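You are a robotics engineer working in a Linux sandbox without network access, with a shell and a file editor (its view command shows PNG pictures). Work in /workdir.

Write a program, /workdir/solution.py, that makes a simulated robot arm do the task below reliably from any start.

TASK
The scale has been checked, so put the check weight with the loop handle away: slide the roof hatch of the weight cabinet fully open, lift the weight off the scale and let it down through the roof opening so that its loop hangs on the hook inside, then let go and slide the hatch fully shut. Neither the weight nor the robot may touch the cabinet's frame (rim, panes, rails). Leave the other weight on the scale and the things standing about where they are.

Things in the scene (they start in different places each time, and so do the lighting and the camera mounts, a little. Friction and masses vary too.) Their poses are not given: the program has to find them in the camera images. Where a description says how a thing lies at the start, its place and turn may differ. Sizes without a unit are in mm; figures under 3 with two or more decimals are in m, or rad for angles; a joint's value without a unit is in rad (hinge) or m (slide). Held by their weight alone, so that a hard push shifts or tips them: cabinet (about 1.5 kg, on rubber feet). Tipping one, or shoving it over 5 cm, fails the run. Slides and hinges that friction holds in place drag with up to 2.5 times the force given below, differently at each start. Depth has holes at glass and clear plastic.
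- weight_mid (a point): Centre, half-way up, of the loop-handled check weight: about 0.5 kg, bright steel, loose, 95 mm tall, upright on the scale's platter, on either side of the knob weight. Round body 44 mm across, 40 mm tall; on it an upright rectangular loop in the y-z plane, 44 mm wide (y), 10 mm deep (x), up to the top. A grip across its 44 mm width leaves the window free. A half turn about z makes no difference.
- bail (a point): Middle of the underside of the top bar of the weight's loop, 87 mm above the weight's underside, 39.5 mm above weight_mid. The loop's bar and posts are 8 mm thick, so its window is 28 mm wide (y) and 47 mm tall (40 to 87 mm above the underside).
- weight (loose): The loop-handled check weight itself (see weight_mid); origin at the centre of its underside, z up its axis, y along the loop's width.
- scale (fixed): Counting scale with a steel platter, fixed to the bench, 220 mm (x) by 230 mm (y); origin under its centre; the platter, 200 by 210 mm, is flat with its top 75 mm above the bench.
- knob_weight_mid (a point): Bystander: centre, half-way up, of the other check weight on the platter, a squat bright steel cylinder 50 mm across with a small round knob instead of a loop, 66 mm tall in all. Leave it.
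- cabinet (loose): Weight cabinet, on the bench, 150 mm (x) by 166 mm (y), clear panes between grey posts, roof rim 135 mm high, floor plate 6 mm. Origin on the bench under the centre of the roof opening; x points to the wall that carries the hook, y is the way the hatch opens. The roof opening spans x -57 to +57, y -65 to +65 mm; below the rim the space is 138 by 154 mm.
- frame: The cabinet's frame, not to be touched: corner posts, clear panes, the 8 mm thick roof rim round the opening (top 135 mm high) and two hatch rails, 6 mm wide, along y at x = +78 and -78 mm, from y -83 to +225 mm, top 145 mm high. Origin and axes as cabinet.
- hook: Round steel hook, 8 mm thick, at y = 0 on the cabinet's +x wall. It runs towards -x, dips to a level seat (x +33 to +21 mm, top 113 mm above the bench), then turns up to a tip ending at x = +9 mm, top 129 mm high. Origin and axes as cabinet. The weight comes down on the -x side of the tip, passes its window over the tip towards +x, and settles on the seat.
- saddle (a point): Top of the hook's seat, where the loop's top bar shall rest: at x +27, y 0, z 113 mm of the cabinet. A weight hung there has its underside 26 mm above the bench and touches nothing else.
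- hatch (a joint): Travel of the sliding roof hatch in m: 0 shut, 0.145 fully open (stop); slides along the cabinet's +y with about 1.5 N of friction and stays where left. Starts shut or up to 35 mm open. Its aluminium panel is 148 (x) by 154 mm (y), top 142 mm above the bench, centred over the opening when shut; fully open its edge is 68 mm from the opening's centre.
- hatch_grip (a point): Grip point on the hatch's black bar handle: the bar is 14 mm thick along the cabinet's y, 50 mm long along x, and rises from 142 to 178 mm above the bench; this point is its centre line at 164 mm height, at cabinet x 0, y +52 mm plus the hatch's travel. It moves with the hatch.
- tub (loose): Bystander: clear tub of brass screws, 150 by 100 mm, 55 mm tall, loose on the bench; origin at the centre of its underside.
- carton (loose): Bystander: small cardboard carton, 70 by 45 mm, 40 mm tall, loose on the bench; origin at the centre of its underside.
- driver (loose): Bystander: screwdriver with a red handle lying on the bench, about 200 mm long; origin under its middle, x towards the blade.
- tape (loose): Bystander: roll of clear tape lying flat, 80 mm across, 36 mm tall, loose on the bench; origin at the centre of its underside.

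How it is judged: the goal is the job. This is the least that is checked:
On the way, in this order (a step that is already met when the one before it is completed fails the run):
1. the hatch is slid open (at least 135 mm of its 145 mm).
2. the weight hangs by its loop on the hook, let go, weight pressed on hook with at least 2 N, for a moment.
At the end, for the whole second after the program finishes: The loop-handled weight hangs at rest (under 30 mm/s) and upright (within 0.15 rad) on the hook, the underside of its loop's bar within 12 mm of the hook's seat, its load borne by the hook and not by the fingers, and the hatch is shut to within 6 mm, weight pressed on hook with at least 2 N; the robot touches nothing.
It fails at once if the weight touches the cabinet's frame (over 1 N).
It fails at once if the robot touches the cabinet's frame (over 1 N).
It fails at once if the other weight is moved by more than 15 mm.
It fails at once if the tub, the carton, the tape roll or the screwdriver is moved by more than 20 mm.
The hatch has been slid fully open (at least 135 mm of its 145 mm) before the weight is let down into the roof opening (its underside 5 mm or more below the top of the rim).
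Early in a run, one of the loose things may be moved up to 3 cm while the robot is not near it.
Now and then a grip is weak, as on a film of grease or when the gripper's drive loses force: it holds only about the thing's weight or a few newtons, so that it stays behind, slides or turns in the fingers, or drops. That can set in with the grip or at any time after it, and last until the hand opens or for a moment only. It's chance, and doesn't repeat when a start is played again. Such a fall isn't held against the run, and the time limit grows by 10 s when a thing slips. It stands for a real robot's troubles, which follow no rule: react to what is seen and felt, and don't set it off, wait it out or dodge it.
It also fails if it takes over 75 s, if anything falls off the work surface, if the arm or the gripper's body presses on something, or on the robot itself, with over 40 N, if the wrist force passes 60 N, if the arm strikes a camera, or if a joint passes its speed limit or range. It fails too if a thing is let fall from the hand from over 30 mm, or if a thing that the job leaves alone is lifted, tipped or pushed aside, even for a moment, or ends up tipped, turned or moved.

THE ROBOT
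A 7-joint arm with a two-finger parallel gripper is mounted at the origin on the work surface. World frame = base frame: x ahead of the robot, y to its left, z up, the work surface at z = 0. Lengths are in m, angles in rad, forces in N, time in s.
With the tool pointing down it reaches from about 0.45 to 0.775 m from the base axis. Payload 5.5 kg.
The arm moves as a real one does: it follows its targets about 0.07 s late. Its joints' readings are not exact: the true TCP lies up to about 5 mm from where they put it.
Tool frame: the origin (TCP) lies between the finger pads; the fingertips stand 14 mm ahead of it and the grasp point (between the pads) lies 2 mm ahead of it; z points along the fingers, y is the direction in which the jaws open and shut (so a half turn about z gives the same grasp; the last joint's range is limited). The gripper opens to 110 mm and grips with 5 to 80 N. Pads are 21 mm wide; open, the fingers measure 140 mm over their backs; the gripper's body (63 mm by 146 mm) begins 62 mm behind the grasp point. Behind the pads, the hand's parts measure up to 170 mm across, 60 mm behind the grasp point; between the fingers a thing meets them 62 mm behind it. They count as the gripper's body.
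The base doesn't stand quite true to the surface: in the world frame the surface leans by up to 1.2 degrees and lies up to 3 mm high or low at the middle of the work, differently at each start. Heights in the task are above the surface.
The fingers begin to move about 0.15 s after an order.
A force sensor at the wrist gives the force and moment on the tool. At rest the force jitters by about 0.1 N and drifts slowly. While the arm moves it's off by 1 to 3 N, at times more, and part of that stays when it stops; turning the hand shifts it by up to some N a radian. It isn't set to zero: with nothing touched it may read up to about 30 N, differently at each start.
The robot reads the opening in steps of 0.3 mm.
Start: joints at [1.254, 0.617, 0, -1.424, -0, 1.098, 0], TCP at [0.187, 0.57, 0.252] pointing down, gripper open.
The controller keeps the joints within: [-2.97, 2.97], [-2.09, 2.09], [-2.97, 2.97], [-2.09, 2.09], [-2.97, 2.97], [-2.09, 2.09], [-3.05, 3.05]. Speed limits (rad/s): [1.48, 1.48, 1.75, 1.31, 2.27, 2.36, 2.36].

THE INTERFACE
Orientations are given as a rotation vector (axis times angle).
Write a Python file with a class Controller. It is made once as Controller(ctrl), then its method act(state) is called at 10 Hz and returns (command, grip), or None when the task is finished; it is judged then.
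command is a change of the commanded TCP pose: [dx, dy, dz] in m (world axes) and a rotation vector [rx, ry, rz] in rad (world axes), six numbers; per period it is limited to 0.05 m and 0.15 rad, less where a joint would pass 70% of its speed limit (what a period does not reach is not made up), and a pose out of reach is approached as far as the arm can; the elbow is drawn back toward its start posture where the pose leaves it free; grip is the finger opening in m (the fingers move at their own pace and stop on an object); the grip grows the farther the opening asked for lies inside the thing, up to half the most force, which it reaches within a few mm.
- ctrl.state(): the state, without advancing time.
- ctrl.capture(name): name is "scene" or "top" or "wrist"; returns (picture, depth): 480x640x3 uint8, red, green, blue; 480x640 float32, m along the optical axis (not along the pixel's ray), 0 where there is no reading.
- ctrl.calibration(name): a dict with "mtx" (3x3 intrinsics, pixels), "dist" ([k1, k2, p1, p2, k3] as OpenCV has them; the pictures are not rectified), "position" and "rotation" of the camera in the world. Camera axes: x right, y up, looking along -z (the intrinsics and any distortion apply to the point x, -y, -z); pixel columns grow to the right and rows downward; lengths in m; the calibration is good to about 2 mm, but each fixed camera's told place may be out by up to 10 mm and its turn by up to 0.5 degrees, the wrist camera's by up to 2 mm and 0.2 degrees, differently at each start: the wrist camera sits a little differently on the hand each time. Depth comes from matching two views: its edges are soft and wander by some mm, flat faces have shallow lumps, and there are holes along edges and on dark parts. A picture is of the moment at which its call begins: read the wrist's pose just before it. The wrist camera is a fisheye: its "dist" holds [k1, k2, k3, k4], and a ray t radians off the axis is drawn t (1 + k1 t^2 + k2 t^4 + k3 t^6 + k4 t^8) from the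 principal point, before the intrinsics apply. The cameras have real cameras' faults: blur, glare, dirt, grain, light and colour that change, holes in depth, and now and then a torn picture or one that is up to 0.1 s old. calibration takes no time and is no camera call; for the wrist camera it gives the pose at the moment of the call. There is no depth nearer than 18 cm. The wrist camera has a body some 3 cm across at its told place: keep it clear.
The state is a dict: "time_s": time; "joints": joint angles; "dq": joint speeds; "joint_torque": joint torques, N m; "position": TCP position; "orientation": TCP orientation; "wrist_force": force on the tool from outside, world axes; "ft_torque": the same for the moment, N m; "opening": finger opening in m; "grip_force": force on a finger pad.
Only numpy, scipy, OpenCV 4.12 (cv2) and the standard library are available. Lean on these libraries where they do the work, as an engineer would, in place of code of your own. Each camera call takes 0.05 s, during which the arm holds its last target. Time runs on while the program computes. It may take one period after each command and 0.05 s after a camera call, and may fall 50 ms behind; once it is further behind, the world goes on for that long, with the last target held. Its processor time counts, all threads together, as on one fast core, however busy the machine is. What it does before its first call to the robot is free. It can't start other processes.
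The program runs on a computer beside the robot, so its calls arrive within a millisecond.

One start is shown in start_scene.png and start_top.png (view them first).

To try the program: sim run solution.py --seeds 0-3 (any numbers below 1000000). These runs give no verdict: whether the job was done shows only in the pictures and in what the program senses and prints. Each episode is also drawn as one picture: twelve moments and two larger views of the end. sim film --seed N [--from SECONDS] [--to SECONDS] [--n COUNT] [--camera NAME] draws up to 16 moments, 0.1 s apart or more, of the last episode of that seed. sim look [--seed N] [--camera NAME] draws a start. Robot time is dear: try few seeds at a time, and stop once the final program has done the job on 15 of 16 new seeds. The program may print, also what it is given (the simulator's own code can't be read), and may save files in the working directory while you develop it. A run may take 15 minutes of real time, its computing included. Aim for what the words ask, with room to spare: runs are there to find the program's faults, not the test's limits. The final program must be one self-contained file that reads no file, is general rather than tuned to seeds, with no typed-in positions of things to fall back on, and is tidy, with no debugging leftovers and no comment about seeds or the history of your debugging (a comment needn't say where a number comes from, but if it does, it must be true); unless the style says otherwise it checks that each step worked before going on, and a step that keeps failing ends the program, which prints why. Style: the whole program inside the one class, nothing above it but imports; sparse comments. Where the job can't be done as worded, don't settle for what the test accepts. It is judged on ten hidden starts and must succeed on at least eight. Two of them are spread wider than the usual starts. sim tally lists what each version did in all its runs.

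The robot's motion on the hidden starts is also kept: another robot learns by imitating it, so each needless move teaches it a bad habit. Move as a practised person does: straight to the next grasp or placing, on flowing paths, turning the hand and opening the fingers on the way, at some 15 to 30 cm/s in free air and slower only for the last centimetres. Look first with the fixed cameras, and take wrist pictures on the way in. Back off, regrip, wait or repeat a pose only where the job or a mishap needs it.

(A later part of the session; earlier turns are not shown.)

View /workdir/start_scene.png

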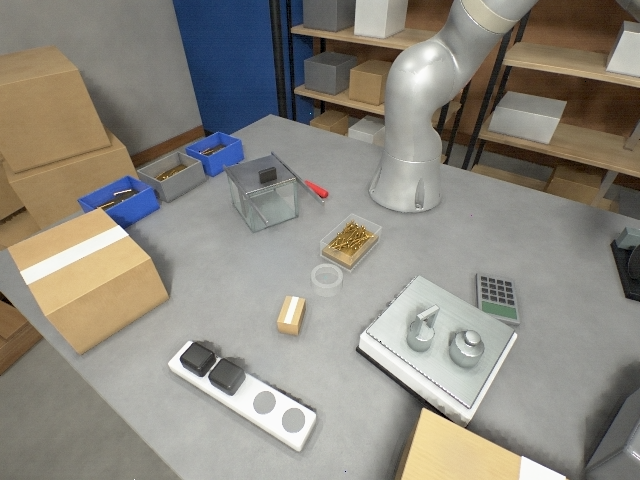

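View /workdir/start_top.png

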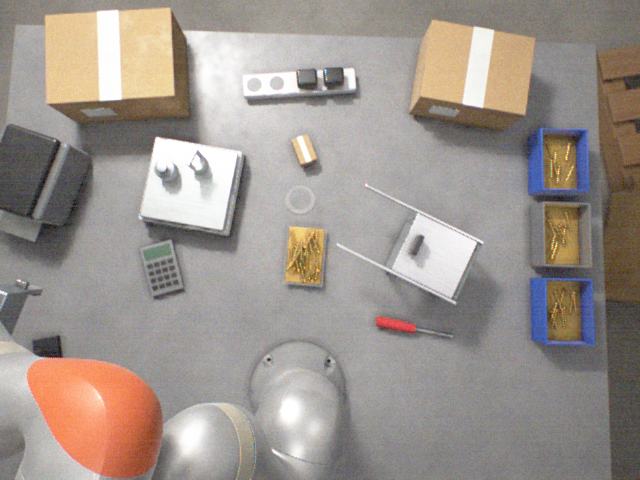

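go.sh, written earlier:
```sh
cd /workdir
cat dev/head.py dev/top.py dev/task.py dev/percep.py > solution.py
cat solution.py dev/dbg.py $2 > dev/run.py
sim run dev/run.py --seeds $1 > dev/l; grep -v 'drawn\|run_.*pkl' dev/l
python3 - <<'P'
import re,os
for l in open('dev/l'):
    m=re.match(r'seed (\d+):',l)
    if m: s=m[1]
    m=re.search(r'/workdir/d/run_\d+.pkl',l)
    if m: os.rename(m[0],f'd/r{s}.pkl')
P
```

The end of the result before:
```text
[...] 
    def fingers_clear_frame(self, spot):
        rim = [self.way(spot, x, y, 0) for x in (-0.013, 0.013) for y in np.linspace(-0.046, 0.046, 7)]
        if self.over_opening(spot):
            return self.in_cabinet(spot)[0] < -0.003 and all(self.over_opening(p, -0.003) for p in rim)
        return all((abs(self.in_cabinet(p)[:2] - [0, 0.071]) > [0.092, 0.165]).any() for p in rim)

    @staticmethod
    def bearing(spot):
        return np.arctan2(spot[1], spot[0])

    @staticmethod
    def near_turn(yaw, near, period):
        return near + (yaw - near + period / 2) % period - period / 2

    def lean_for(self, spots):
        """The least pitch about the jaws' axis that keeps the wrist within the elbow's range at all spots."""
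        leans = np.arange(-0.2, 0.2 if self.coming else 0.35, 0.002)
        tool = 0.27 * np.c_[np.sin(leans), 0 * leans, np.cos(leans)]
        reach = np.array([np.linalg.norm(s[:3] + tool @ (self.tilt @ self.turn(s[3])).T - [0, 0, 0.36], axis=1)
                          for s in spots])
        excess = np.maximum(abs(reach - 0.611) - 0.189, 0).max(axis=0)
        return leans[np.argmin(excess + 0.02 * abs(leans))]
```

```bash
cd /workdir && cat dev/head.py dev/top.py dev/task.py dev/percep.py > solution.py && wc solution.py && sed -n 1,480p solution.py
```

```bash
cd /workdir && sed -n 481,1000p solution.py
```

```bash
cd /workdir && cat dev/go.sh dev/sum.py dev/pic.py; sim tally
```

```text
  925  5669 47366 solution.py
from types import SimpleNamespace

import cv2
import numpy as np
from scipy.interpolate import BSpline
from scipy.ndimage import gaussian_filter1d, maximum_filter, uniform_filter
from scipy.spatial.transform import Rotation as Rot


class Controller:
    """Opens the hatch, hangs the loop-handled weight on the hook and shuts the hatch.

    A spot is [x, y, z, yaw]: a world position and a turn about the bench's normal. The hand's spot is
    its TCP; the wrist camera is on the side that its yaw points to. The job is one generator that
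    yields the hand's next spot each period.
    """

    PLATTER, GRIP_HEIGHT, CRUISE = 0.075, 0.075, 0.275
    OPEN, SHUT = 0.144, 0.0
    SHAFT, SEAT = -0.025, 0.028  # the weight's x in the cabinet on the way down, and on the hook
    SPEED, ACCELERATION, DT = 0.28, 0.55, 0.1

    class Failure(Exception):
        pass

    def __init__(self, ctrl):
        cv2.setNumThreads(1)
        self.build_models()
        self.ctrl, self.rays, self.forces = ctrl, {}, []
        self.state = ctrl.state()
        self.rotation = Rot.from_rotvec(self.state["orientation"])
        ahead = self.rotation.apply([-1, 0, 0])
        self.hand = np.r_[self.state["position"], np.arctan2(ahead[1], ahead[0])]
        self.step, self.tilt, self.grip = np.zeros(4), np.eye(3), 0.11
        self.lean, self.coming = 0.0, []
        self.cabinet = self.weight = self.held = self.home = None
        self.travel, self.travel_error, self.most_travel = 0.018, 0.008, 0.035
        self.script = self.job()

    def act(self, state):
        self.state = state
        self.forces.append(state["wrist_force"])
        try:
            target = next(self.script)
        except StopIteration:
            return None
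        except self.Failure as failure:
            print("Stopped:", failure)
            return None
        # The arm trails its target by 0.7 of a step; a larger gap is motion that the controller dropped.
        dropped = (self.hand - 0.7 * self.step)[:3] - state["position"]
        if np.linalg.norm(dropped) < 0.002 + 0.3 * np.linalg.norm(self.step[:3]):
            dropped = np.zeros(3)
        if np.linalg.norm(self.step) < 1e-5 and abs(state["dq"]).max() < 0.01:
            self.rotation = Rot.from_rotvec(state["orientation"])
        if self.held is None:
            self.lean += np.clip(self.lean_for([target, *self.coming]) - self.lean, -0.035, 0.035)
        wanted = Rot.from_matrix(self.tilt @ self.turn(target[3], np.pi + self.lean))
        twist = np.clip((wanted * self.rotation.inv()).as_rotvec(), [-0.04, -0.04, -0.135], [0.04, 0.04, 0.135])
        self.rotation = Rot.from_rotvec(twist) * self.rotation
        self.step, self.hand = target - self.hand, target
        return np.r_[self.step[:3] + 0.3 * dropped, twist], self.grip

    # ---------------------------------------------------------------- the job

    def job(self):
        self.survey()
        yield from self.slide_hatch(self.OPEN)
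        gripped = yield from self.pick_weight()
        for _ in range(5):
            if gripped and (yield from self.hang_weight()):
                break
            if gripped and (yield from self.put_back()):
                gripped = yield from self.regrip()
                continue
            if (yield from self.find_weight_again()):
                break
            if self.travel < 0.138:
                yield from self.slide_hatch(self.OPEN)
            gripped = yield from self.pick_weight()
        else:
            raise self.Failure("the weight could not be brought to the hook in five tries")
        yield from self.slide_hatch(self.SHUT)
        yield from self.shift(0, 0, 0.045)

    def survey(self):
        cabinet_score, weight_score = 0.45, 0.03
        for name in ("top", "scene") * 2:
            v = self.view(name)
            if v is None:
                continue
            if cabinet_score < 0.65:
                score, spot = self.find_cabinet(v, (0.53, 0), (0.28, 0.6), np.arange(-3.1, 3.15, 0.1), 0.007)
                if score > cabinet_score:
                    spot[3] = self.near_turn(spot[3], self.bearing(spot), 2 * np.pi)
                    cabinet_score, self.cabinet, self.tilt = score, self.track(v, spot), v.tilt
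            if weight_score < 0.06:
                score, spot = self.find_weight(v)
                if score > weight_score:
                    weight_score, self.weight = score, self.track(v, spot)
            if cabinet_score >= 0.65 and weight_score >= 0.06:
                break
        if self.cabinet is None or self.weight is None:
            raise self.Failure("the fixed cameras do not show the cabinet and the weight")

    def slide_hatch(self, goal):
        def handle(z, speed=self.SPEED):
            return self.way(self.cabinet.spot, 0, 0.052 + self.travel, z, speed)

        def route():
            if self.height(self.start) < 0.16:
                return self.rise(0.225) + [handle(0.23), handle(0.19, 0.12), handle(0.166, 0.06)]
            return self.transit(handle(self.CRUISE)) + [handle(0.21, 0.16), handle(0.166, 0.07)]

        def tend(left):
            if left < 0.25 and self.height(self.start) > 0.16:
                self.grip = 0.08

        self.coming = []
        for _ in range(3):
            self.cabinet.sure = False
            looks = (0.075,) if self.height(self.hand) < 0.16 else (0.17, 0.105, 0.07, 0.003)
            if (yield from self.move(route, self.see_cabinet, looks, self.cabinet, 0.035, tend)):
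                done = yield from self.push_handle(goal)
                yield from self.release(0.07 if goal == self.OPEN else 0.045)
                if done:
                    return
            print("The hatch is not where it should be; trying again.")
            yield from self.back_off(self.CRUISE)
            self.travel_error = 0.008
            yield from self.look_at_rest(self.see_cabinet)
        raise self.Failure("the hatch cannot be slid")

    def push_handle(self, goal):
        def route():
            return [self.way(self.start, 0, 0.85 * way, 0, 0.18), self.way(self.start, 0, way, 0, 0.05)]

        def at_stop(left):
            drag = -np.sign(way) * np.array(self.forces[-7:]) @ along
            return left < 0.03 < abs(way) and drag[-1] - np.median(drag) > 3

        # The fingers only enclose the handle, and the hand gives way across the slide: a firm grip or a
        # lifting pad takes the light cabinet's weight off its feet, and it is dragged along.
        yield from self.close(0.0152)
        if self.state["opening"] > 0.018:
            return False
        unloaded = np.mean(self.forces[-3:], axis=0) + [0, 0, 0.5]
        along = self.turn(self.hand[3])[:, 1]
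        self.travel_error = 0.0012
        self.see_cabinet(frame_slack=0.0)
        for _ in range(4):
            way, give = goal - self.travel, np.zeros(3)
            way += 0.0006 * np.sign(way)
            for spot in self.move(route, tend=at_stop):
                push = self.forces[-1] - unloaded
                give = np.clip(give + 0.00008 * (push - along * (push @ along)), -0.003, 0.003)
                yield spot + np.r_[give, 0]
            self.travel += (self.hand - self.start)[:3] @ along - 0.0006 * np.sign(way)
            self.travel_error, self.most_travel = 0.003, 0.145
            self.cabinet.spread[:3, :3] += 0.003 ** 2 * np.outer(along, along)
            for _ in range(2):
                if not (yield from self.look_at_rest(lambda: self.see_cabinet(None, 0.012, 0.002))):
                    return False
                if (goal - self.travel) * np.sign(goal - 0.07) < 0.0035:
                    return True
        return False

    def pick_weight(self):
        w = self.weight
        inside = self.over_opening(w.spot)
        # Near the bench the loop is taken higher up, to keep the gripper's body above the rails.
        extra = 0.015 if w.level < 0.03 else 0.0
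        middle = self.cabinet.spot[3] if inside else (self.bearing(w.spot) + self.cabinet.spot[3]) / 2
        w.spot[3], w.sure = self.near_turn(w.spot[3], middle, np.pi), False

        def route():
            top = max(self.CRUISE - w.level, 0.2)
            return self.transit(self.way(w.spot, 0, 0, top)) + [
                self.way(w.spot, 0, 0, top - 0.07, 0.15), self.way(w.spot, 0, 0, self.GRIP_HEIGHT + 0.002 + extra, 0.07)]

        def tend(left):
            self.grip = 0.06 if extra else 0.07
            # The lean cannot change while the weight is held, so it must suit the hook as well.
            self.coming = [route()[-1]] + [self.way(self.cabinet.spot, x, 0, z) for x, z in (
                (self.SHAFT, 0.26), (self.SHAFT, 0.13), (self.SEAT, 0.13))]
            if extra and w.sure and not self.fingers_clear_frame(w.spot):
                raise self.Failure("the weight stands too near the frame to be gripped")

        gate = 0.1 if extra else 0.042
        if not (yield from self.move(route, self.see_weight, gate + np.array([0.15, 0.09, 0.055, 0.03]), w, gate, tend)):
            print("The weight is not where it was seen.")
            return False
        if self.home is None:
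            self.home = w.spot.copy()
        return (yield from self.grip_weight(extra))

    def regrip(self):
        spot = np.r_[self.home[:3], self.hand[3]]
        yield from self.move(lambda: [self.way(spot, 0, 0, self.GRIP_HEIGHT + 0.002, 0.07)])
        return (yield from self.grip_weight(0.0))

    def grip_weight(self, extra):
        yield from self.close(0.034)
        if not self.holding():
            print("The fingers missed the weight.")
            return False
        self.held = SimpleNamespace(x=0.0, y=0.0, z=-extra, pitch=0.0, slid=0.0, seen=False)
        self.see_held(self.view("wrist"))
        return True

    def carry(self, spot, x, underside, speed, arm=0.0):
        """The waypoint that puts the held weight at x of spot, reckoned at arm below the grip."""
        h = self.held
        return self.way(spot, x + arm * np.sin(h.pitch), 0, underside + self.GRIP_HEIGHT + 0.002 - h.z, speed)

    def shaft(self, underside, speed):
        return self.carry(self.cabinet.spot, self.SHAFT, underside, speed, 0.055)

    def over_hook(self, x, underside, speed):
        return self.carry(self.cabinet.spot, x, underside, speed, -0.012)

    def hang_weight(self):
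        inside, picked, trouble = self.over_opening(self.hand), self.hand.copy(), None

        def route():
            if inside:
                lead = [self.way(self.start, 0, 0, 0.004, 0.04), self.shaft(0.012, 0.06), self.shaft(0.035, 0.08)]
            else:
                lead = self.transit(self.shaft(0.21, self.SPEED)) + [self.shaft(0.15, 0.15), self.shaft(0.075, 0.12)]
            return lead + [self.shaft(0.056, 0.08), self.over_hook(-0.01, 0.056, 0.08),
                           self.over_hook(0.015, 0.055, 0.08), self.over_hook(self.SEAT, 0.054, 0.055),
                           self.over_hook(self.SEAT, 0.042, 0.045), self.over_hook(self.SEAT, 0.0297, 0.03)]

        def look():
            v = self.view("wrist")
            self.see_held(v)
            if self.over_opening(self.hand, 0.06) and self.height(self.hand) > 0.21:
                self.see_cabinet(v)

        def tend(left):
            nonlocal trouble
            push = self.forces[-1] - np.median(self.forces[-20:], axis=0)
            near_start = not inside and np.linalg.norm((self.hand - picked)[:2]) < 0.08 and left > 0.3
            if not self.holding():
                trouble = "dropped"
            elif self.travel < 0.137 and not inside:
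                trouble = "must wait for the hatch to be opened further"
            elif abs(self.held.pitch) > 0.15:
                trouble = "turned in the fingers"
            elif near_start and (self.state["grip_force"] < 15 or self.held.slid > 0.005):
                trouble = "is sliding in the fingers"
            elif left < 0.026 and push[2] > 3.5:
                return True
            elif left < (0.07 if inside else 0.15) and (np.linalg.norm(push[:2]) > 5.5 or push[2] > 8):
                trouble = "met something"
            return trouble

        self.cabinet.sure, self.start = inside, picked
        length = self.path(self.waypoints(route))[1][-1]
        looks = (0.075, 0.028) if inside else (length - 0.1, 0.24, 0.215, 0.19, 0.09, 0.028)
        yield from self.move(route, look, looks, self.cabinet, 0.165, tend)
        gap = np.linalg.norm((route()[-1][:4] - self.hand)[:3])
        if not trouble and gap < 0.035 and (yield from self.lower_until_borne(gap + 0.009)):
            self.held = None
            yield from self.release(0.064)
            return True
        print("The weight " + (trouble or "could not be lined up with the hook") + ".")
        return False

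    def lower_until_borne(self, most):
        loaded = np.median(self.forces[-20:], axis=0)
        for _ in range(int(most / 0.0006)):
            push = self.forces[-1] - loaded
            if not self.holding():
                break
            if push[2] > 3.2 or (push[2] > 1.5 and np.linalg.norm(push[:2]) > 2.5):
                if np.linalg.norm(self.step) < 0.001:
                    yield self.way(self.hand, 0, 0, 0.0004)[:4]
                    return True
                yield self.hand
            else:
                yield self.way(self.hand, 0, 0, -0.0006)[:4]
        return False

    def put_back(self):
        """Stand a badly held weight on the scale again, where it can be gripped afresh.

        Returns True if it was set down squarely and may be taken again at once.
        """
        inside = self.over_opening(self.hand) and self.height(self.hand) < 0.24
        spot = np.r_[self.home[:3], self.near_turn(self.home[3], self.hand[3], np.pi)]

        def way_out():
            lead = [self.shaft(0.2, 0.15)]
            if self.height(self.start) < 0.16 and self.in_cabinet(self.start)[0] > self.SHAFT + 0.008:
                x = self.in_cabinet(self.start)[0]
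                lead = [self.over_hook(x, 0.056, 0.05), self.shaft(0.056, 0.06), self.shaft(0.075, 0.08)] + lead
            return lead

        def way_home():
            near = np.linalg.norm((self.start - spot)[:2]) < 0.01
            return ([] if near else self.transit(self.carry(spot, 0, 0.21 - self.PLATTER, self.SPEED))) + [
                self.carry(spot, 0, min(0.04, self.height(self.start) - 0.15), 0.12), self.carry(spot, 0, 0.005, 0.04)]

        def tend(left):
            return not self.holding() or (left < 0.04 and self.forces[-1][2] - np.median(self.forces[-9:], axis=0)[2] > 4)

        def look():
            self.see_held(self.view("wrist"))

        if inside and self.holding():
            yield from self.move(way_out, tend=lambda left: not self.holding())
        arrived = self.holding() and (yield from self.move(way_home, look, (0.2, 0.05), tend=tend))
        if arrived:
            yield from self.lower_until_borne(0.011)
        square = arrived and self.holding() and abs(self.held.pitch) < 0.1 and self.travel >= 0.138
        self.held = None
        yield from self.release(0.06)
        return square

    def find_weight_again(self):
        """Look for the weight from above. Returns True if it has come to hang on the hook."""
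        if self.state["opening"] < 0.055:
            yield from self.release(0.06)
        yield from self.back_off(0.31)
        self.grip = 0.11
        start = self.weight.spot if self.home is None else self.home
        for share in (None, 0.0, 0.5, 1.0):
            if share is not None:
                place = np.r_[start[:2] + share * (self.cabinet.spot - start)[:2], self.cabinet.spot[2:]]
                yield from self.move(lambda: self.transit(self.way(place, -0.04, 0, 0.34)))
            for _ in range(2):
                yield self.hand
                yield self.hand
                v = self.view("wrist")
                spot = None if v is None else self.find_standing(v)
                if spot is None:
                    continue
                self.weight = self.track(v, spot)
                if self.over_opening(self.hand, 0.2):
                    self.travel_error = 0.008
                    self.see_cabinet(v)
                x, y, z = self.in_cabinet(self.weight.spot)
                return abs(x - self.SEAT) < 0.012 and abs(y) < 0.016 and abs(z - 0.026) < 0.007
        raise self.Failure("the weight is nowhere to be seen standing upright")

    # ---------------------------------------------------------------- hand and arm

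    def holding(self):
        return 0.04 < self.state["opening"] < 0.05

    def close(self, opening):
        self.grip = opening
        for tick in range(10):
            before = self.state["opening"]
            yield self.hand
            now = self.state["opening"]
            if tick >= 2 and (self.state["grip_force"] > 30 or before - now < 0.001 or now < opening + 0.001):
                return

    def release(self, opening):
        clear = min(self.state["opening"] + 0.006, opening - 0.001)
        self.grip = opening
        for _ in range(10):
            yield self.hand
            if self.state["opening"] > clear:
                return

    def shift(self, x, y, z):
        yield from self.move(lambda: [self.way(self.start, x, y, z, 0.2)])

    def back_off(self, height):
        if height - self.height(self.hand) > 0.01:
            yield from self.shift(0, 0, height - self.height(self.hand))

    def look_at_rest(self, see):
        if np.linalg.norm(self.step) > 0.0005:
            yield self.hand
        for _ in range(3):
            if see():
                return True
            yield self.hand
        return False

    def way(self, spot, x, y, z, speed=SPEED):
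        """A waypoint: a spot shifted along its own axes, and the speed allowed there."""
        return np.r_[spot[:3] + self.tilt @ self.turn(spot[3]) @ [x, y, z], spot[3], speed]

    def in_cabinet(self, spot):
        return (spot[:3] - self.cabinet.spot[:3]) @ self.tilt @ self.turn(self.cabinet.spot[3])

    def height(self, spot):
        return self.in_cabinet(spot)[2]

    def over_opening(self, spot, margin=0.0):
        return (abs(self.in_cabinet(spot)[:2]) < np.array([0.057, 0.065]) + margin).all()

    def fingers_clear_frame(self, spot):
        rim = [self.way(spot, x, y, 0) for x in (-0.013, 0.013) for y in np.linspace(-0.046, 0.046, 7)]
        if self.over_opening(spot):
            return self.in_cabinet(spot)[0] < -0.003 and all(self.over_opening(p, -0.003) for p in rim)
        return all((abs(self.in_cabinet(p)[:2] - [0, 0.071]) > [0.092, 0.165]).any() for p in rim)

    @staticmethod
    def bearing(spot):
        return np.arctan2(spot[1], spot[0])

    @staticmethod
    def near_turn(yaw, near, period):
        return near + (yaw - near + period / 2) % period - period / 2

    def lean_for(self, spots):
        """The least pitch about the jaws' axis that keeps the wrist within the elbow's range at all spots."""
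        leans = np.arange(-0.2, 0.2 if self.coming else 0.35, 0.002)
        tool = 0.27 * np.c_[np.sin(leans), 0 * leans, np.cos(leans)]
        reach = np.array([np.linalg.norm(s[:3] + tool @ (self.tilt @ self.turn(s[3])).T - [0, 0, 0.36], axis=1)
                          for s in spots])
        excess = np.maximum(abs(reach - 0.611) - 0.189, 0).max(axis=0)
        return leans[np.argmin(excess + 0.02 * abs(leans))]

    def rise(self, height):
        up = height - self.height(self.start)
        return [self.way(self.start, 0, 0, max(0.5 * up, up - 0.06), 0.2), self.way(self.start, 0, 0, up)]

    def transit(self, over):
        """Waypoints up from a low start and across to a point, keeping away from the robot's base."""
        low = self.height(self.start) < self.height(over) - 0.045
        points = self.rise(self.height(over)) if low else []
        first = points[-1] if low else np.r_[self.start, self.SPEED]
        least = min(0.52, np.hypot(*first[:2]), np.hypot(*over[:2]))
        for share in (0.25, 0.75):
            p = first + share * (over - first)
            p[:2] *= max(1, least / np.hypot(*p[:2]))
            points.append(p)
        return points + [over]

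    def waypoints(self, route):
        points = np.array(route())
        return np.r_[[np.r_[self.start, points[0, 4]]], points]

    def path(self, points):
        """Samples of a rounded path, the distance along it, and the speed allowed at each."""
        n, degree = len(points), min(2, len(points) - 1)
        knots = np.r_[[0] * degree, np.arange(n - degree + 1), [n - degree] * degree]
        p = BSpline(knots, points, degree)(np.linspace(0, n - degree, 30 * n))
        d = np.diff(p[:, :4], axis=0) * [1, 1, 1, 0.08]
        ds = np.linalg.norm(d, axis=1) + 1e-9
        bend = np.linalg.norm(np.gradient(d / ds[:, None], axis=0), axis=1) / ds
        # Elbow and last joint, from the links' lengths, to stay within the joints' speeds.
        reach = np.hypot(np.hypot(p[:, 0], p[:, 1]), p[:, 2] - 0.09)
        elbow = np.arccos(np.clip((reach ** 2 - 0.42 ** 2 - 0.4 ** 2) / (2 * 0.42 * 0.4), -1, 0.99))
        swivel = np.maximum(abs(np.diff(p[:, 3] - np.arctan2(p[:, 1], p[:, 0]))), abs(np.diff(p[:, 3])))
        speed = np.min([p[1:, 4], np.sqrt(0.7 / (bend + 1e-6)), 0.7 * ds / (abs(np.diff(elbow)) + 1e-9),
                        1.2 * ds / (swivel + 1e-9)], axis=0)
        s = np.r_[0, np.cumsum(ds)]
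        braking = 2 * self.ACCELERATION * s
        square = np.minimum.accumulate((np.r_[speed, 0] ** 2 + braking)[::-1])[::-1] - braking
        return p[:, :4], s, np.sqrt(np.maximum(square, 0))

    def move(self, route, look=None, looks=(), track=None, gate=0.0, tend=None):
        """Follow route(), which may change as look() is called at the distances to go given in looks.

        The last stretch, gate, is travelled only while track is sure. tend(left) may stop the move.
        Returns whether the hand arrived.
        """
        self.start, looks = self.hand.copy(), list(looks)
        points = wanted = self.waypoints(route)
        index, speed, patience = 0.0, 0.0, 8
        while True:
            change = (wanted - points) * 0.6
            points = points + change / max(1, abs(change[-1, :3]).max() / 0.01, abs(change[-1, 3]) / 0.04)
            p, s, limit = self.path(points)
            samples = np.arange(len(s))
            at = np.interp(index, samples, s)
            wait = track is not None and (not track.sure or abs(wanted - points)[-1, :3].max() > 0.004)
            stop = max(s[-1] - gate, at) if wait else s[-1]
            for _ in range(10):
                speed = min(speed + self.ACCELERATION * self.DT / 10, max(np.interp(at, s, limit), 0.01),
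                            np.sqrt(4 * self.ACCELERATION * (stop - at)))
                at = min(at + speed * self.DT / 10, stop)
```

```text
            index, left = np.interp(at, s, samples), s[-1] - at
            yield np.array([np.interp(index, samples, column) for column in p.T])
            if tend and tend(left):
                # Brake from a fast move; in a slow one, stay where the trailing arm has got to.
                yield self.hand + (0.5 if speed > 0.13 else -0.7) * self.step
                return False
            due = bool(looks) and left < looks[0]
            looks = [d for d in looks if d <= left]
            if not due and track is not None and not track.sure and left < gate + 0.025:
                due, patience = True, patience - 1
                if patience < 0:
                    return False
            if due:
                look()
            wanted = self.waypoints(route)
            if left < 0.0003 and (track is None or track.sure) and abs(wanted - points)[-1, :3].max() < 0.001:
                return True

    # ---------------------------------------------------------------- estimates

    def track(self, v, spot):
        return SimpleNamespace(spot=self.to_world(v, spot), level=spot[2], sure=False, seen=0,
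                               spread=np.diag([0.03, 0.03, 0.02, 0.2]) ** 2)

    def fuse(self, track, v, spot, error):
        """Kalman update. A picture may be late, so it counts for less along the hand's motion.

        The track is sure when a wrist picture has confirmed an earlier one.
        """
        noise = np.diag(error) ** 2 + np.outer(v.blur, v.blur)
        surprise = self.to_world(v, spot) - track.spot
        spread = track.spread + np.diag(error) ** 2 / 2
        agrees = surprise @ np.linalg.solve(spread + noise, surprise) < 20
        track.sure, track.seen = agrees and track.seen > 0, agrees * track.seen + 1
        if not agrees:
            spread = spread + np.diag([0.03, 0.03, 0.003, 0.1]) ** 2
        gain = spread @ np.linalg.inv(spread + noise)
        track.spot, track.spread = track.spot + gain @ surprise, spread - gain @ spread

    def cabinet_starts(self, v):
        """Places from which to try the edge fit, the likeliest first, and whether depth bears them out."""
        guess = self.to_bench(v, self.cabinet.spot) * [1, 1, 0, 1]
        if self.cabinet.seen:
            snapped, found = self.snap_to_roof(v, guess)
            agrees = found and np.linalg.norm(snapped - guess) < 0.009
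            if agrees:
                yield guess if self.cabinet.seen >= 3 else snapped, True
            else:
                yield from [(snapped, False), (guess, False)][not found:]
        rough = self.find_cabinet(v, guess[:2] + 0.06 * self.turn(guess[3])[:2, 1], (0.055, 0.055),
                                  guess[3] + np.linspace(-0.2, 0.2, 11), 0.005)[1]
        snapped, found = self.snap_to_roof(v, rough)
        if found:
            yield snapped, False

    def see_cabinet(self, v=None, frame_slack=0.003, hatch_slack=0.006):
        v, c = v or self.view("wrist"), self.cabinet
        if v is None:
            return False
        known, blur = self.travel_error < 0.004, np.linalg.norm(v.blur[:2])
        for start, borne_out in self.cabinet_starts(v):
            travel = self.travel if known else self.find_travel(v, start)
            score, spot, travel = self.fit_cabinet(v, start, travel, frame_slack, hatch_slack if known else 0.009)
            if score > (0.25 if borne_out else 0.36):
                break
            if blur > 0.004:
                return False
        else:
            c.sure = False
            return False
        self.fuse(c, v, spot, np.array([0.001, 0.001, 0.0015, 0.005]) * np.clip(0.65 / score, 1, 2))
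        error = 0.0005 + blur / 4
        share = self.travel_error ** 2 / (self.travel_error ** 2 + error ** 2)
        self.travel += (share if known else 1) * (travel - self.travel)
        self.travel_error = max(self.travel_error * np.sqrt(1 - share), 0.0008)
        if self.held is None:
            self.tilt = v.tilt
        return True

    def see_weight(self):
        v, w = self.view("wrist"), self.weight
        if v is None:
            return
        guess = self.to_bench(v, w.spot)
        guess[2] = w.level
        points = self.cloud(v, 1)
        rough = self.find_bar(points, guess, 0.06 if w.level == self.PLATTER else 0.03, 0.01)
        if rough is not None and not self.stands_at(points, rough):
            rough = None
        score, spot, _ = self.fit_weight(v, (guess if rough is None else rough) - v.late, 0,
                                         [0.004, 0.007, 0, 0.12, 0], [[0, 1, 3]])
        if score > 0.38:
            self.fuse(w, v, spot + v.late, np.array([0.001, 0.001, 0.001, 0.04]))
        elif rough is not None:
            self.fuse(w, v, rough, np.array([0.003, 0.003, 0.001, 0.06]))
        elif self.body_share(points, guess) < 0.6:
            w.sure = False

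    def see_held(self, v):
        """Follow the weight in the fingers: first its place, then how it slides and turns from there."""
        if v is None:
            return
        h, yaw = self.held, np.arctan2(-v.hand_R[1, 0], -v.hand_R[0, 0])
        R = self.turn(yaw)
        guess = np.r_[v.hand_t + R @ [h.x, h.y, h.z - self.GRIP_HEIGHT - 0.002], yaw]
        if not h.seen:
            score, spot, _ = self.fit_weight(v, guess, 0, [0.004, 0.003, 0, 0, 0], [[0, 1]])
            if score > 0.22:
                h.x, h.y = ((spot - guess)[:3] @ R)[:2]
            h.seen = True
            return
        score, spot, pitch = self.fit_weight(v, guess - [0, 0, 0.011, 0], h.pitch,
                                             [0, 0.001, 0.014, 0, 0.25], [[2, 4], [1]])
        slid = guess[2] - spot[2]
        if score > 0.3 and (abs(slid) > 0.003 or abs(pitch - h.pitch) > 0.07):
            h.z, h.slid, h.pitch = h.z - slid, h.slid + slid, pitch

    # ---------------------------------------------------------------- cameras

    def view(self, name):
        state, cal = self.ctrl.state(), self.ctrl.calibration(name)
        return self.levelled(name, state, cal, *self.ctrl.capture(name))

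    def levelled(self, name, state, cal, picture, depth):
        """A picture with its camera posed in the frame of the bench that it shows."""
        step = self.step * (name == "wrist")
        v = SimpleNamespace(name=name, K=cal["mtx"], k=cal["dist"], depth=depth, t=cal["position"],
                            R=Rot.from_rotvec(cal["rotation"]).as_matrix() * [1, -1, -1],
                            widest=1.4 if name == "wrist" else 0.92, opening=state["opening"], blur=0.4 * step)
        if name not in self.rays:
            x, y = np.meshgrid((np.arange(640) - v.K[0, 2]) / v.K[0, 0],
                               (np.arange(480) - v.K[1, 2]) / v.K[1, 1])
            r, angle = np.hypot(x, y) + 1e-9, np.linspace(0, v.widest, 500)
            s = np.tan(np.interp(r, self.radius(v, angle), angle)) / r
            self.rays[name] = np.dstack([x * s, y * s, np.ones_like(x)]).astype(np.float32)
        p = self.cloud(v, 6)
        p = p[(abs(np.hypot(p[:, 0], p[:, 1]) - 0.55) < 0.3) & (p[:, 0] > 0.15) & (abs(p[:, 2]) < 0.05)]
        if len(p) < 200:
            return None
        A, plane = np.c_[p[:, :2], np.ones(len(p))], np.array([0, 0, np.median(p[:, 2])])
        for tolerance in (0.02, 0.01, 0.006, 0.004, 0.004):
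            near = abs(A @ plane - p[:, 2]) < tolerance
            plane = np.linalg.lstsq(A[near], p[near, 2], rcond=None)[0]
        v.tilt, v.base = Rot.from_rotvec([plane[1], -plane[0], 0]).as_matrix(), np.array([0, 0, plane[2]])
        v.R, v.t = v.tilt.T @ v.R, (v.t - v.base) @ v.tilt
        v.hand_R = v.tilt.T @ Rot.from_rotvec(state["orientation"]).as_matrix()
        v.hand_t = (state["position"] - v.base) @ v.tilt
        v.late = 0.12 * step * [1, 1, 1, 0]  # the colour picture's exposure ends after the pose is read
        v.picture = picture.astype(np.float32)
        return v

    @staticmethod
    def radius(v, angle):
        if v.name == "wrist":
            return angle * np.polyval([*v.k[::-1], 1], angle ** 2)
        return np.tan(angle) * np.polyval([v.k[4], v.k[1], v.k[0], 1], np.tan(angle) ** 2)

    def project(self, v, points):
        c = (points - v.t) @ v.R
        r = np.hypot(c[..., 0], c[..., 1]) + 1e-9
        s = self.radius(v, np.minimum(np.arctan2(r, c[..., 2]), v.widest)) / r
        return c[..., :2] * s[..., None] * np.diag(v.K)[:2] + v.K[:2, 2]

    def cloud(self, v, stride):
        d = v.depth[::stride, ::stride]
        return (self.rays[v.name][::stride, ::stride][d > 0] * d[d > 0][:, None]) @ v.R.T + v.t

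    @staticmethod
    def turn(yaw, pitch=0.0):
        c, s, a, b = np.cos(yaw), np.sin(yaw), np.cos(pitch), np.sin(pitch)
        return np.array([[c * a, -s, c * b], [s * a, c, s * b], [-b, 0, a]])

    @staticmethod
    def to_world(v, spot):
        return np.r_[v.tilt @ spot[:3] + v.base, spot[3]]

    @staticmethod
    def to_bench(v, spot):
        return np.r_[(spot[:3] - v.base) @ v.tilt, spot[3]]

    # ---------------------------------------------------------------- coarse search in depth

    def heights(self, v, points):
        """The height of what the depth picture shows along the rays through a grid of points."""
        uv = self.project(v, points).astype(np.float32)
        d = cv2.remap(v.depth, uv, None, cv2.INTER_NEAREST)
        h = cv2.remap(self.rays[v.name], uv, None, cv2.INTER_NEAREST) @ v.R[2] * d + v.t[2]
        return np.where(d > 0, h, np.nan)

    def grid(self, spot, x, y, z):
        x, y = np.meshgrid(x, y)
        return np.dstack([x, y, np.full_like(x, z)]) / 1000 @ self.turn(spot[3]).T + [*spot[:2], 0]

    def find_cabinet(self, v, centre, reach, yaws, cell):
        """Match the roof and the rails to a level cut through the depth picture."""
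        x, y = np.meshgrid(*(np.arange(c - r - 0.21, c + r + 0.21, cell) for c, r in zip(centre, reach)))
        h, n = self.heights(v, np.dstack([x, y, np.full_like(x, 0.14)])), int(0.205 / cell)
        hole = 0.0 if v.name == "wrist" else 0.4  # from afar the thin rails show as holes
        cut = np.select([np.isnan(h), h < 0.11, abs(h - 0.155) < 0.03], [hole, -1, 1]).astype(np.float32)
        a, b = np.mgrid[-n:n + 1, -n:n + 1][::-1] * cell
        best = (-np.inf, None)
        for yaw in yaws:
            c, s = np.cos(yaw), np.sin(yaw)
            u, w = abs(c * a + s * b), c * b - s * a + 0.06
            roof = (u < 0.081) & (abs(w) < 0.083) & ((u > 0.057) | (w < -0.065) | (w > self.most_travel - 0.077))
            rail = (abs(u - 0.078) < 0.006) & (w > 0.083) & (w < 0.225)
            free = (u < 0.115) & (w > -0.12) & (w < 0.24) & (
                (u > 0.089) | (w < -0.088) | (w > 0.23) | ((w > self.most_travel + 0.09) & (u < 0.066)))
            shape = (0.5 * roof + 3.0 * rail - free).astype(np.float32)
            _, score, _, (i, j) = cv2.minMaxLoc(cv2.matchTemplate(cut, shape / abs(shape).sum(), cv2.TM_CCORR))
            if score > best[0]:
                best = score, np.array([x[0, i + n] + 0.06 * s, y[j + n, 0] - 0.06 * c, 0, yaw])
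        return best

    def snap_to_roof(self, v, spot):
        """Shift a cabinet spot to where depth shows the +x rail's and the -y rim's outer edges."""
        inward, spot, found = np.arange(-50, 51), spot.copy(), False
        for axis in (0, 1):
            if axis == 0:
                h = self.heights(v, self.grid(spot, 81.5 - inward, np.arange(-40, 60, 4), 145)).T
            else:
                h = self.heights(v, self.grid(spot, np.arange(-10, 50, 2), inward - 84, 135))
            past = np.r_[0, np.cumsum((h < 0.12).mean(axis=1))]
            step = (past[6:-10] - past[:-16]) / 6 - (past[16:] - past[6:-10]) / 10
            found = step.max() > 0.55
            if found:
                spot[:3] += self.turn(spot[3])[:, axis] * (2 * axis - 1) * inward[6 + np.argmax(step)] / 1000
        return spot, found

    def find_travel(self, v, spot):
        h = self.heights(v, self.grid(spot, np.arange(-50, 51, 5), np.arange(-77, 222), 142))
        on_hatch = (abs(h - 0.1425) < 0.004).sum(axis=1) - (h < 0.1385).sum(axis=1)
        return np.argmax(np.convolve(on_hatch, np.ones(154), "valid")) / 1000

    def find_weight(self, v):
        """The small, high thing that stands on a surface at the platter's height."""
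        p = self.cloud(v, 1)
        p = p[(abs(np.hypot(p[:, 0], p[:, 1]) - 0.6) < 0.3) & (p[:, 0] > 0)]
        cell, corner = 0.004, np.array([0, -0.9])
        ij = ((p[:, :2] - corner) / cell).astype(int)

        def cover(low, high, size):
            grid = np.zeros((226, 451), np.float32)
            grid[tuple(ij[(p[:, 2] > low) & (p[:, 2] < high)].T)] = 1
            return cv2.blur(grid, (size, size))

        score = (cover(0.148, 0.185, 7) * cover(0.1, 0.13, 11) * cover(0.066, 0.084, 31)
                 * (cover(0.148, 0.3, 27) < 0.18))
        _, best, _, (j, i) = cv2.minMaxLoc(score)
        spot = self.find_bar(p, np.r_[corner + cell * np.array([i, j]), self.PLATTER, 0], 0.035, 0.025)
        return (0, None) if spot is None else (best, spot)

    @staticmethod
    def find_bar(p, guess, reach, band):
        """Place and turn of an upright weight from the points on top of its loop."""
        p = p[abs(p[:, 2] - guess[2] - 0.095) < band]
        centre = guess[:2]
        for radius in (reach, 0.035, 0.03):
            q = p[np.linalg.norm(p[:, :2] - centre, axis=1) < radius, :2]
            if len(q) < 10:
                return None
            centre = np.median(q, axis=0)
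        across = np.linalg.eigh(np.cov(q.T))[1][:, 0]
        yaw = guess[3] + (np.arctan2(across[1], across[0]) - guess[3] + np.pi / 2) % np.pi - np.pi / 2
        return np.r_[q.mean(axis=0), guess[2], yaw]

    def body_share(self, points, spot):
        """The share of the depth points over a standing weight's body that lie on its top."""
        p = (points[(abs(points[:, :2] - spot[:2]) < 0.02).all(axis=1)] - spot[:3]) @ self.turn(spot[3])
        p = p[(np.hypot(p[:, 0], p[:, 1]) < 0.018) & (abs(p[:, 0]) > 0.008) & (p[:, 2] < 0.11)]
        return (abs(p[:, 2] - 0.04) < 0.005).sum() / (len(p) + 8)

    def stands_at(self, points, spot):
        p = (points[(abs(points[:, :2] - spot[:2]) < 0.04).all(axis=1)] - spot[:3]) @ self.turn(spot[3])
        bar = p[(abs(p[:, 2] - 0.095) < 0.007) & (np.hypot(p[:, 0], p[:, 1]) < 0.033)]
        return (len(bar) > 15 and bar[:, 0].std() < 0.006 and 0.008 < bar[:, 1].std() < 0.016
                and self.body_share(points, spot) > 0.4)

    def find_standing(self, v):
        """An upright weight on whatever it has fallen on: a thin bar 55 mm above a round top."""
        p = self.cloud(v, 1)
        p = p[(abs(p[:, :2] - v.t[:2]) < 0.25).all(axis=1) & (p[:, 2] > 0.025) & (p[:, 2] < 0.25)]
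        cell, corner = 0.004, v.t[:2] - 0.25
        cube = np.zeros((126, 126, 63), np.float32)
        cube[tuple(((p - np.r_[corner, 0]) / cell).astype(int).T)] = 1
        cube = maximum_filter(cube, (1, 1, 3))
        bar, body, around = (uniform_filter(cube, (n, n, 1)) for n in (5, 11, 17))
        score = np.minimum(bar, 0.6)[:, :, 14:] * np.minimum(body, 0.4)[:, :, :-14] * (around < 0.22)[:, :, 14:]
        for _ in range(12):
            i, j, k = np.unravel_index(np.argmax(score), score.shape)
            score[max(i - 5, 0):i + 6, max(j - 5, 0):j + 6, max(k - 3, 0):k + 4] = 0
            spot = self.find_bar(p, np.r_[corner + cell * np.array([i, j]), cell * k - 0.038, 0], 0.025, 0.014)
            if spot is not None:
                top = p[(np.linalg.norm(p[:, :2] - spot[:2], axis=1) < 0.02) & (abs(p[:, 2] - spot[2] - 0.095) < 0.014)]
                if len(top) > 10:
                    spot[2] = np.percentile(top[:, 2], 70) - 0.095
                    if self.stands_at(p, spot):
                        return spot
        return None

    # ---------------------------------------------------------------- fine fit to edges in the picture

    @staticmethod
    def outline(box, piece):
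        """The twelve edges of a box, cut into short pieces."""
        box, pieces = np.array(box), []
        for axis in range(3):
            cuts = np.linspace(*box[:, axis], int(np.ceil(np.ptp(box[:, axis]) / piece)) + 1)
            for i, j, k in np.ndindex(2, 2, len(cuts) - 1):
                ends = np.empty((2, 3))
                ends[:, axis], ends[:, axis - 1], ends[:, axis - 2] = cuts[k:k + 2], box[i, axis - 1], box[j, axis - 2]
                pieces.append(ends)
        return np.array(pieces)

    def build_models(self):
        rails = [[[x - 3, -83, 135], [x + 3, 225, 145]] for x in (-78, 78)]
        rim = [[[-75, -83, 127], [75, -65, 135]], [[-75, 65, 127], [75, 83, 135]],
               [[-75, -83, 127], [-57, 83, 135]], [[57, -83, 127], [75, 83, 135]]]
        hatch = [[[-74, -77, 136], [74, 77, 142]], [[-25, 45, 142], [25, 59, 178]]]
        loop = [[[-5, -22, 87], [5, 22, 95]], [[-5, -22, 40], [5, -14, 95]], [[-5, 14, 40], [5, 22, 95]]]
        rails, rim, hatch, loop = (np.array(b) / 1000 for b in (rails, rim, hatch, loop))
        self.frame_boxes, self.hatch_boxes = np.r_[rails, rim], hatch
        self.weight_boxes = np.r_[loop, [[[-0.016, -0.016, 0], [0.016, 0.016, 0.04]]]]

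        def top(box):
            e = self.outline(box, 0.022)
            return e[(e[:, :, 2] == box[1][2]).all(axis=1)]

        opening, outer = top(np.array([[-57, -65, 0], [57, 65, 135]]) / 1000), top(rim[0])
        fixed = np.concatenate([top(rails[0]), top(rails[1]), opening[(opening[:, :, 1] < 0.064).any(axis=1)],
                                outer[(outer[:, :, 1] < -0.08).all(axis=1)]])
        moving = np.concatenate([top(b) for b in hatch])
        self.cabinet_edges = np.r_[fixed, moving]
        self.slides = np.arange(len(self.cabinet_edges)) >= len(fixed)
        rail_end = (fixed[:, 0, 2] > 0.14) & (fixed[:, 0, 1] == fixed[:, 1, 1])
        self.cabinet_gain = np.r_[1 + 4 * rail_end, np.ones(len(moving))]

        a = np.linspace(0, 2 * np.pi, 17)
        ring = np.c_[0.022 * np.cos(a), 0.022 * np.sin(a), np.full(17, 0.04)]
        bar = self.outline(loop[0], 0.011)
        posts = np.concatenate([self.outline(b, 0.012) for b in loop[1:]])
        posts = posts[(posts[:, 0, 2] != posts[:, 1, 2]) & (posts[:, 1, 2] < 0.09)]
        self.weight_edges = np.r_[bar[bar[:, 0, 2] == bar[:, 1, 2]], posts, np.stack([ring[:-1], ring[1:]], axis=1)]

    @staticmethod
    def hidden(points, eye, R, t, boxes):
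        """Which points lie behind one of the boxes of a body with pose R, t."""
        p, ray = ((points - t) @ R)[:, None, None], ((eye - points) @ R + 1e-9)[:, None, None]
        hits = (boxes + [[2e-4], [-2e-4]] - p) / ray
        enter, leave = hits.min(axis=2).max(axis=2), hits.max(axis=2).min(axis=2)
        return ((enter < leave) & (leave > 0) & (enter < 1)).any(axis=1)

    def behind_hand(self, v, points, with_weight=False):
        a = v.opening / 2
        boxes = np.array([[[-0.012, a, -0.06], [0.012, a + 0.017, 0.015]],
                          [[-0.012, -a - 0.017, -0.06], [0.012, -a, 0.015]],
                          [[-0.026, -0.085, -0.15], [0.026, 0.085, -0.06]],
                          [[-0.008, -0.023, -0.02], [0.008, 0.023, 0.04]],
                          [[-0.022, -0.022, 0.035], [0.022, 0.022, 0.08]]])
        return self.hidden(points, v.t, v.hand_R, v.hand_t, boxes if with_weight else boxes[:3])

    def fit_edges(self, v, model, seen, gain, start, span, groups):
        """Search start +- span for the parameters that lay the model's edges on the picture's.

        Also returns how well each piece of edge shows there.
        """
        ends = self.project(v, model(start))
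        along = ends[:, 1] - ends[:, 0]
        length = np.linalg.norm(along, axis=1)
        seen = seen & (length > 2.5) & (abs(ends - [320, 240]) < [300, 225]).all(axis=(1, 2))
        support = np.full(len(seen), np.nan)
        if seen.sum() < 8:
            return support, start
        ends, along, gain = ends[seen], along[seen], gain[seen] / gain[seen].sum()
        normal = along[:, ::-1] * [1, -1] / length[seen, None]
        J = np.array([((self.project(v, model(start + 0.01 * e)[seen]) - ends).mean(axis=1) * normal).sum(axis=1)
                      for e in np.diag(span)]) * 100
        n = int(2 * min(abs(J).sum(axis=0).max() + 4, 70))
        uv = (ends[:, None, None, 0] + np.linspace(0.15, 0.85, 6)[:, None, None] * along[:, None, None]
              + np.arange(-n, n + 1)[:, None] / 2 * normal[:, None, None]).astype(np.float32)
        profile = cv2.remap(v.picture, uv.reshape(-1, 2 * n + 1, 2), None, cv2.INTER_LINEAR,
                            borderMode=cv2.BORDER_REPLICATE).reshape(len(ends), 6, -1, 3).mean(axis=1)
        edge = np.sqrt(abs(gaussian_filter1d(np.log(profile + 10), 1.2, axis=1, order=1)).max(axis=2) + 0.002)
        edge = np.tanh((edge - gaussian_filter1d(edge, 8)) / 0.08)
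        best, rows = np.zeros(len(start)), np.arange(len(ends))
        for scale, softness in ((1, 2.0), (0.25, 1.0), (0.1, 0.7)):
            table = gaussian_filter1d(edge, softness)
            for group in groups * (1 if len(groups) == 1 else 2):
                counts = np.clip(abs(J[group]).max(axis=1) * scale / 1.5, 3, 6 if len(group) == 3 else 24).astype(int)
                grid = np.meshgrid(*[np.linspace(-scale, scale, 2 * count + 1) for count in counts])
                trial = np.tile(best, (grid[0].size, 1))
                trial[:, group] = np.reshape(grid, (len(group), -1)).T + (best[group] if scale < 1 else 0)
                at = np.clip(n + 2 * trial @ J, 0, 2 * n - 1e-3)
                i = at.astype(int)
                strength = table[rows, i] * (i + 1 - at) + table[rows, i + 1] * (at - i)
                winner = np.argmax(strength @ gain - 0.004 * (trial ** 2).sum(axis=1))
                best, support[seen] = trial[winner], strength[winner]
        return support, start + best * span

    @staticmethod
    def score(support):
        support = support[~np.isnan(support)]
        return support.sum() / (len(support) + 1)

    def fit_cabinet(self, v, spot, travel, frame_slack, hatch_slack):
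        """Parameters: the frame's shift along its axes, its yaw, and the hatch's y."""
        R, origin = self.turn(spot[3]), (spot - v.late)[:3]

        def model(q):
            edges = self.cabinet_edges + self.slides[:, None, None] * np.array([0, q[4] - q[1], 0])
            return (edges @ self.turn(q[3]).T + q[:3]) @ R.T + origin

        q = np.array([0, 0, 0, 0, travel])
        for span in ([0.009, frame_slack, 0.003, 0.06, hatch_slack],
                     [0.002, min(frame_slack, 0.001), 0.003, 0.008, 0.001]):
            mid = model(q).mean(axis=1)
            boxes = np.r_[self.frame_boxes, self.hatch_boxes + [0, q[4] - q[1], 0]]
            hidden = (self.behind_hand(v, mid, self.held is not None)
                      | self.hidden(mid, v.t, R @ self.turn(q[3]), origin + R @ q[:3], boxes))
            if travel < 0.008:  # the rim's outer edge would be mistaken for the shut hatch's
                hidden |= (self.cabinet_edges[:, 0, 2] < 0.14) & (self.cabinet_edges[:, 0, 1] < -0.08)
            support, q = self.fit_edges(v, model, ~hidden, self.cabinet_gain, q, np.array(span),
                                        [[0, 3], [2, 4], [1, 2], [0, 2]])
        across = self.cabinet_edges[:, 0, 1] == self.cabinet_edges[:, 1, 1]
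        score = min(self.score(support[~across]), self.score(support[across & self.slides]))
        return score, np.r_[spot[:2] + R[:2, :2] @ q[:2], 0, spot[3] + q[3]], q[4] - q[1]

    def fit_weight(self, v, spot, pitch, span, groups):
        """Parameters: shift along the weight's axes, yaw, and pitch about the height of the grip."""
        R, pivot = self.turn(spot[3]), np.array([0, 0, self.GRIP_HEIGHT])

        def pose(q):
            turned = R @ self.turn(q[3], q[4])
            return turned, spot[:3] + R @ q[:3] + pivot - turned @ pivot

        def model(q):
            turned, origin = pose(q)
            return self.weight_edges @ turned.T + origin

        q = np.array([0, 0, 0, 0, pitch])
        for scale in (1, 0.3):
            mid = model(q).mean(axis=1)
            hidden = self.behind_hand(v, mid) | self.hidden(mid, v.t, *pose(q), self.weight_boxes)
            support, q = self.fit_edges(v, model, ~hidden, np.ones(len(mid)), q, scale * np.array(span), groups)
        return self.score(support), np.r_[spot[:3] + R @ q[:3], spot[3] + q[3]], q[4]
```

```text
cd /workdir
cat dev/head.py dev/top.py dev/task.py dev/percep.py > solution.py
cat solution.py dev/dbg.py $2 > dev/run.py
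sim run dev/run.py --seeds $1 > dev/l; grep -v 'drawn\|run_.*pkl' dev/l
python3 - <<'P'
import re,os
for l in open('dev/l'):
    m=re.match(r'seed (\d+):',l)
    if m: s=m[1]
    m=re.search(r'/workdir/d/run_\d+.pkl',l)
    if m: os.rename(m[0],f'd/r{s}.pkl')
P
from u import *
import sys
np.set_printoptions(precision=1,suppress=True,linewidth=220,legacy='1.25')
for s in sys.argv[1:]:
    d=load(s); print('== seed',s,'T %.1f'%d['log'][-1][0]['time_s'],'pics',len(d['pics']),'maxcpu %d'%(1000*max(l[3] for l in d['log'][1:])))
    print(' cab',' '.join('%.1f:%.2f/%.1f'%(e[0],e[3][0],e[3][2]*1000) for e in d['ev'] if e[2]=='fit_cabinet'))
    fu=[e for e in d['ev'] if e[2]=='fuse']; print(' inn',' '.join('%.0f%s'%(1000*np.linalg.norm((e[3][0]-e[3][1])[:2]),'' if e[3][2] else '?') for e in fu))
    hk={e[1] for e in d['ev'] if e[2]=='see_held'}
    print(' wgt',' '.join('%.2f'%e[3][0] for e in d['ev'] if e[2]=='fit_weight' and e[1] not in hk),' held',' '.join('%.2f'%e[3][0] for e in d['ev'] if e[2]=='fit_weight' and e[1] in hk),{tuple(round(float(e[3][k]*1000),1) for k in ('x','y','z','pitch')) for e in d['ev'] if e[2]=='see_held'})
    L=d['log']; I=[k for k,l in enumerate(L) if l[2]==.064]
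    if I:
        i=I[0]; c=[e for e in fu if e[0]<L[i][0]['time_s']][-1][3][1]; print(' contact %.1f'%(1000*(L[i][1][2]-c[2])-103),'dFz %.1f'%(L[i][0]['wrist_force'][2]-L[i-5][0]['wrist_force'][2]),'dF',(L[i+1][0]['wrist_force']-L[i-6][0]['wrist_force']),'cab drift',1000*(fu[-1][3][1]-[e for e in fu if e[0]<5.2][-1][3][1]))
    L=[l for l in d['log'] if l[2]==.034]
    if L: print(' gf min %.0f'%min(l[0]['grip_force'] for l in L[4:] or L),'max lag %.1f'%max(1000*np.linalg.norm(b[0]['position']-(a[1]-.7*(a[1]-z[1]))[:3]) for z,a,b in zip(d['log'],d['log'][1:],d['log'][2:])))
    print(' survey',[round(float(e[3][0]),2) for e in d['ev'] if e[2].startswith('find') and e[0]==0])
    print(' q4max %.3f'%max(-l[0]['joints'][3] for l in d['log']))
from off import *
L=[]
for a in sys.argv[1:]:
    s,ks=a.split(':'); d=load(s)
    for k in ks.split(','):
        k=int(k)%len(d['pics']); E=[e[4] for e in d['ev'] if e[1]==k and e[4] is not None]
        im=draw(d['pics'][k][3],(160,150,560,370),2,np.concatenate(E) if E else []).copy(); cv2.putText(im,f'{s}:{k}',(5,20),0,.7,(0,255,255),2); L.append(im)
cv2.imwrite('pics/a.png',grid(L,2))
versions 1-2: 12 runs
version 3, dev/run.py: 1 runs, on seeds 0; peak wrist force 67 N, highest fall 0 mm, largest shift of a thing to be left alone 0 mm
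version 4, dev/run.py: 1 runs, on seeds 0; peak wrist force 67 N, highest fall 0 mm, largest shift of a thing to be left alone 0 mm
version 5, dev/run.py: 1 runs, on seeds 0; peak wrist force 10 N, highest fall 0 mm, largest shift of a thing to be left alone 0 mm
version 6, dev/run.py: 6 runs, on seeds 1-6; peak wrist force 11 N, highest fall 0 mm, largest shift of a thing to be left alone 0 mm
version 7, dev/run.py: 4 runs, on seeds 4-7; peak wrist force 16 N, highest fall 0 mm, largest shift of a thing to be left alone 0 mm
version 8, dev/run.py: 6 runs, on seeds 4-9; peak wrist force 14 N, highest fall 0 mm, largest shift of a thing to be left alone 0 mm
version 9, dev/run.py: 4 runs, on seeds 4,9-11; peak wrist force 14 N, highest fall 0 mm, largest shift of a thing to be left alone 0 mm
version 10, dev/run.py: 6 runs, on seeds 4-6,9-11; peak wrist force 16 N, highest fall 164 mm, largest shift of a thing to be left alone 101 mm
version 11, dev/run.py: 8 runs, on seeds 12-19; peak wrist force 25 N, highest fall 0 mm, largest shift of a thing to be left alone 0 mm
version 12, dev/run.py: 3 runs, on seeds 12,14-15; peak wrist force 10 N, highest fall 0 mm, largest shift of a thing to be left alone 0 mm
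version 13, dev/run.py: 6 runs, on seeds 7,13,16-19; peak wrist force 59 N, highest fall 14 mm, largest shift of a thing to be left alone 0 mm
version 14, dev/run.py: 3 runs, on seeds 7,13,17; peak wrist force 19 N, highest fall 14 mm, largest shift of a thing to be left alone 0 mm
The program as it stands hasn't run.
```

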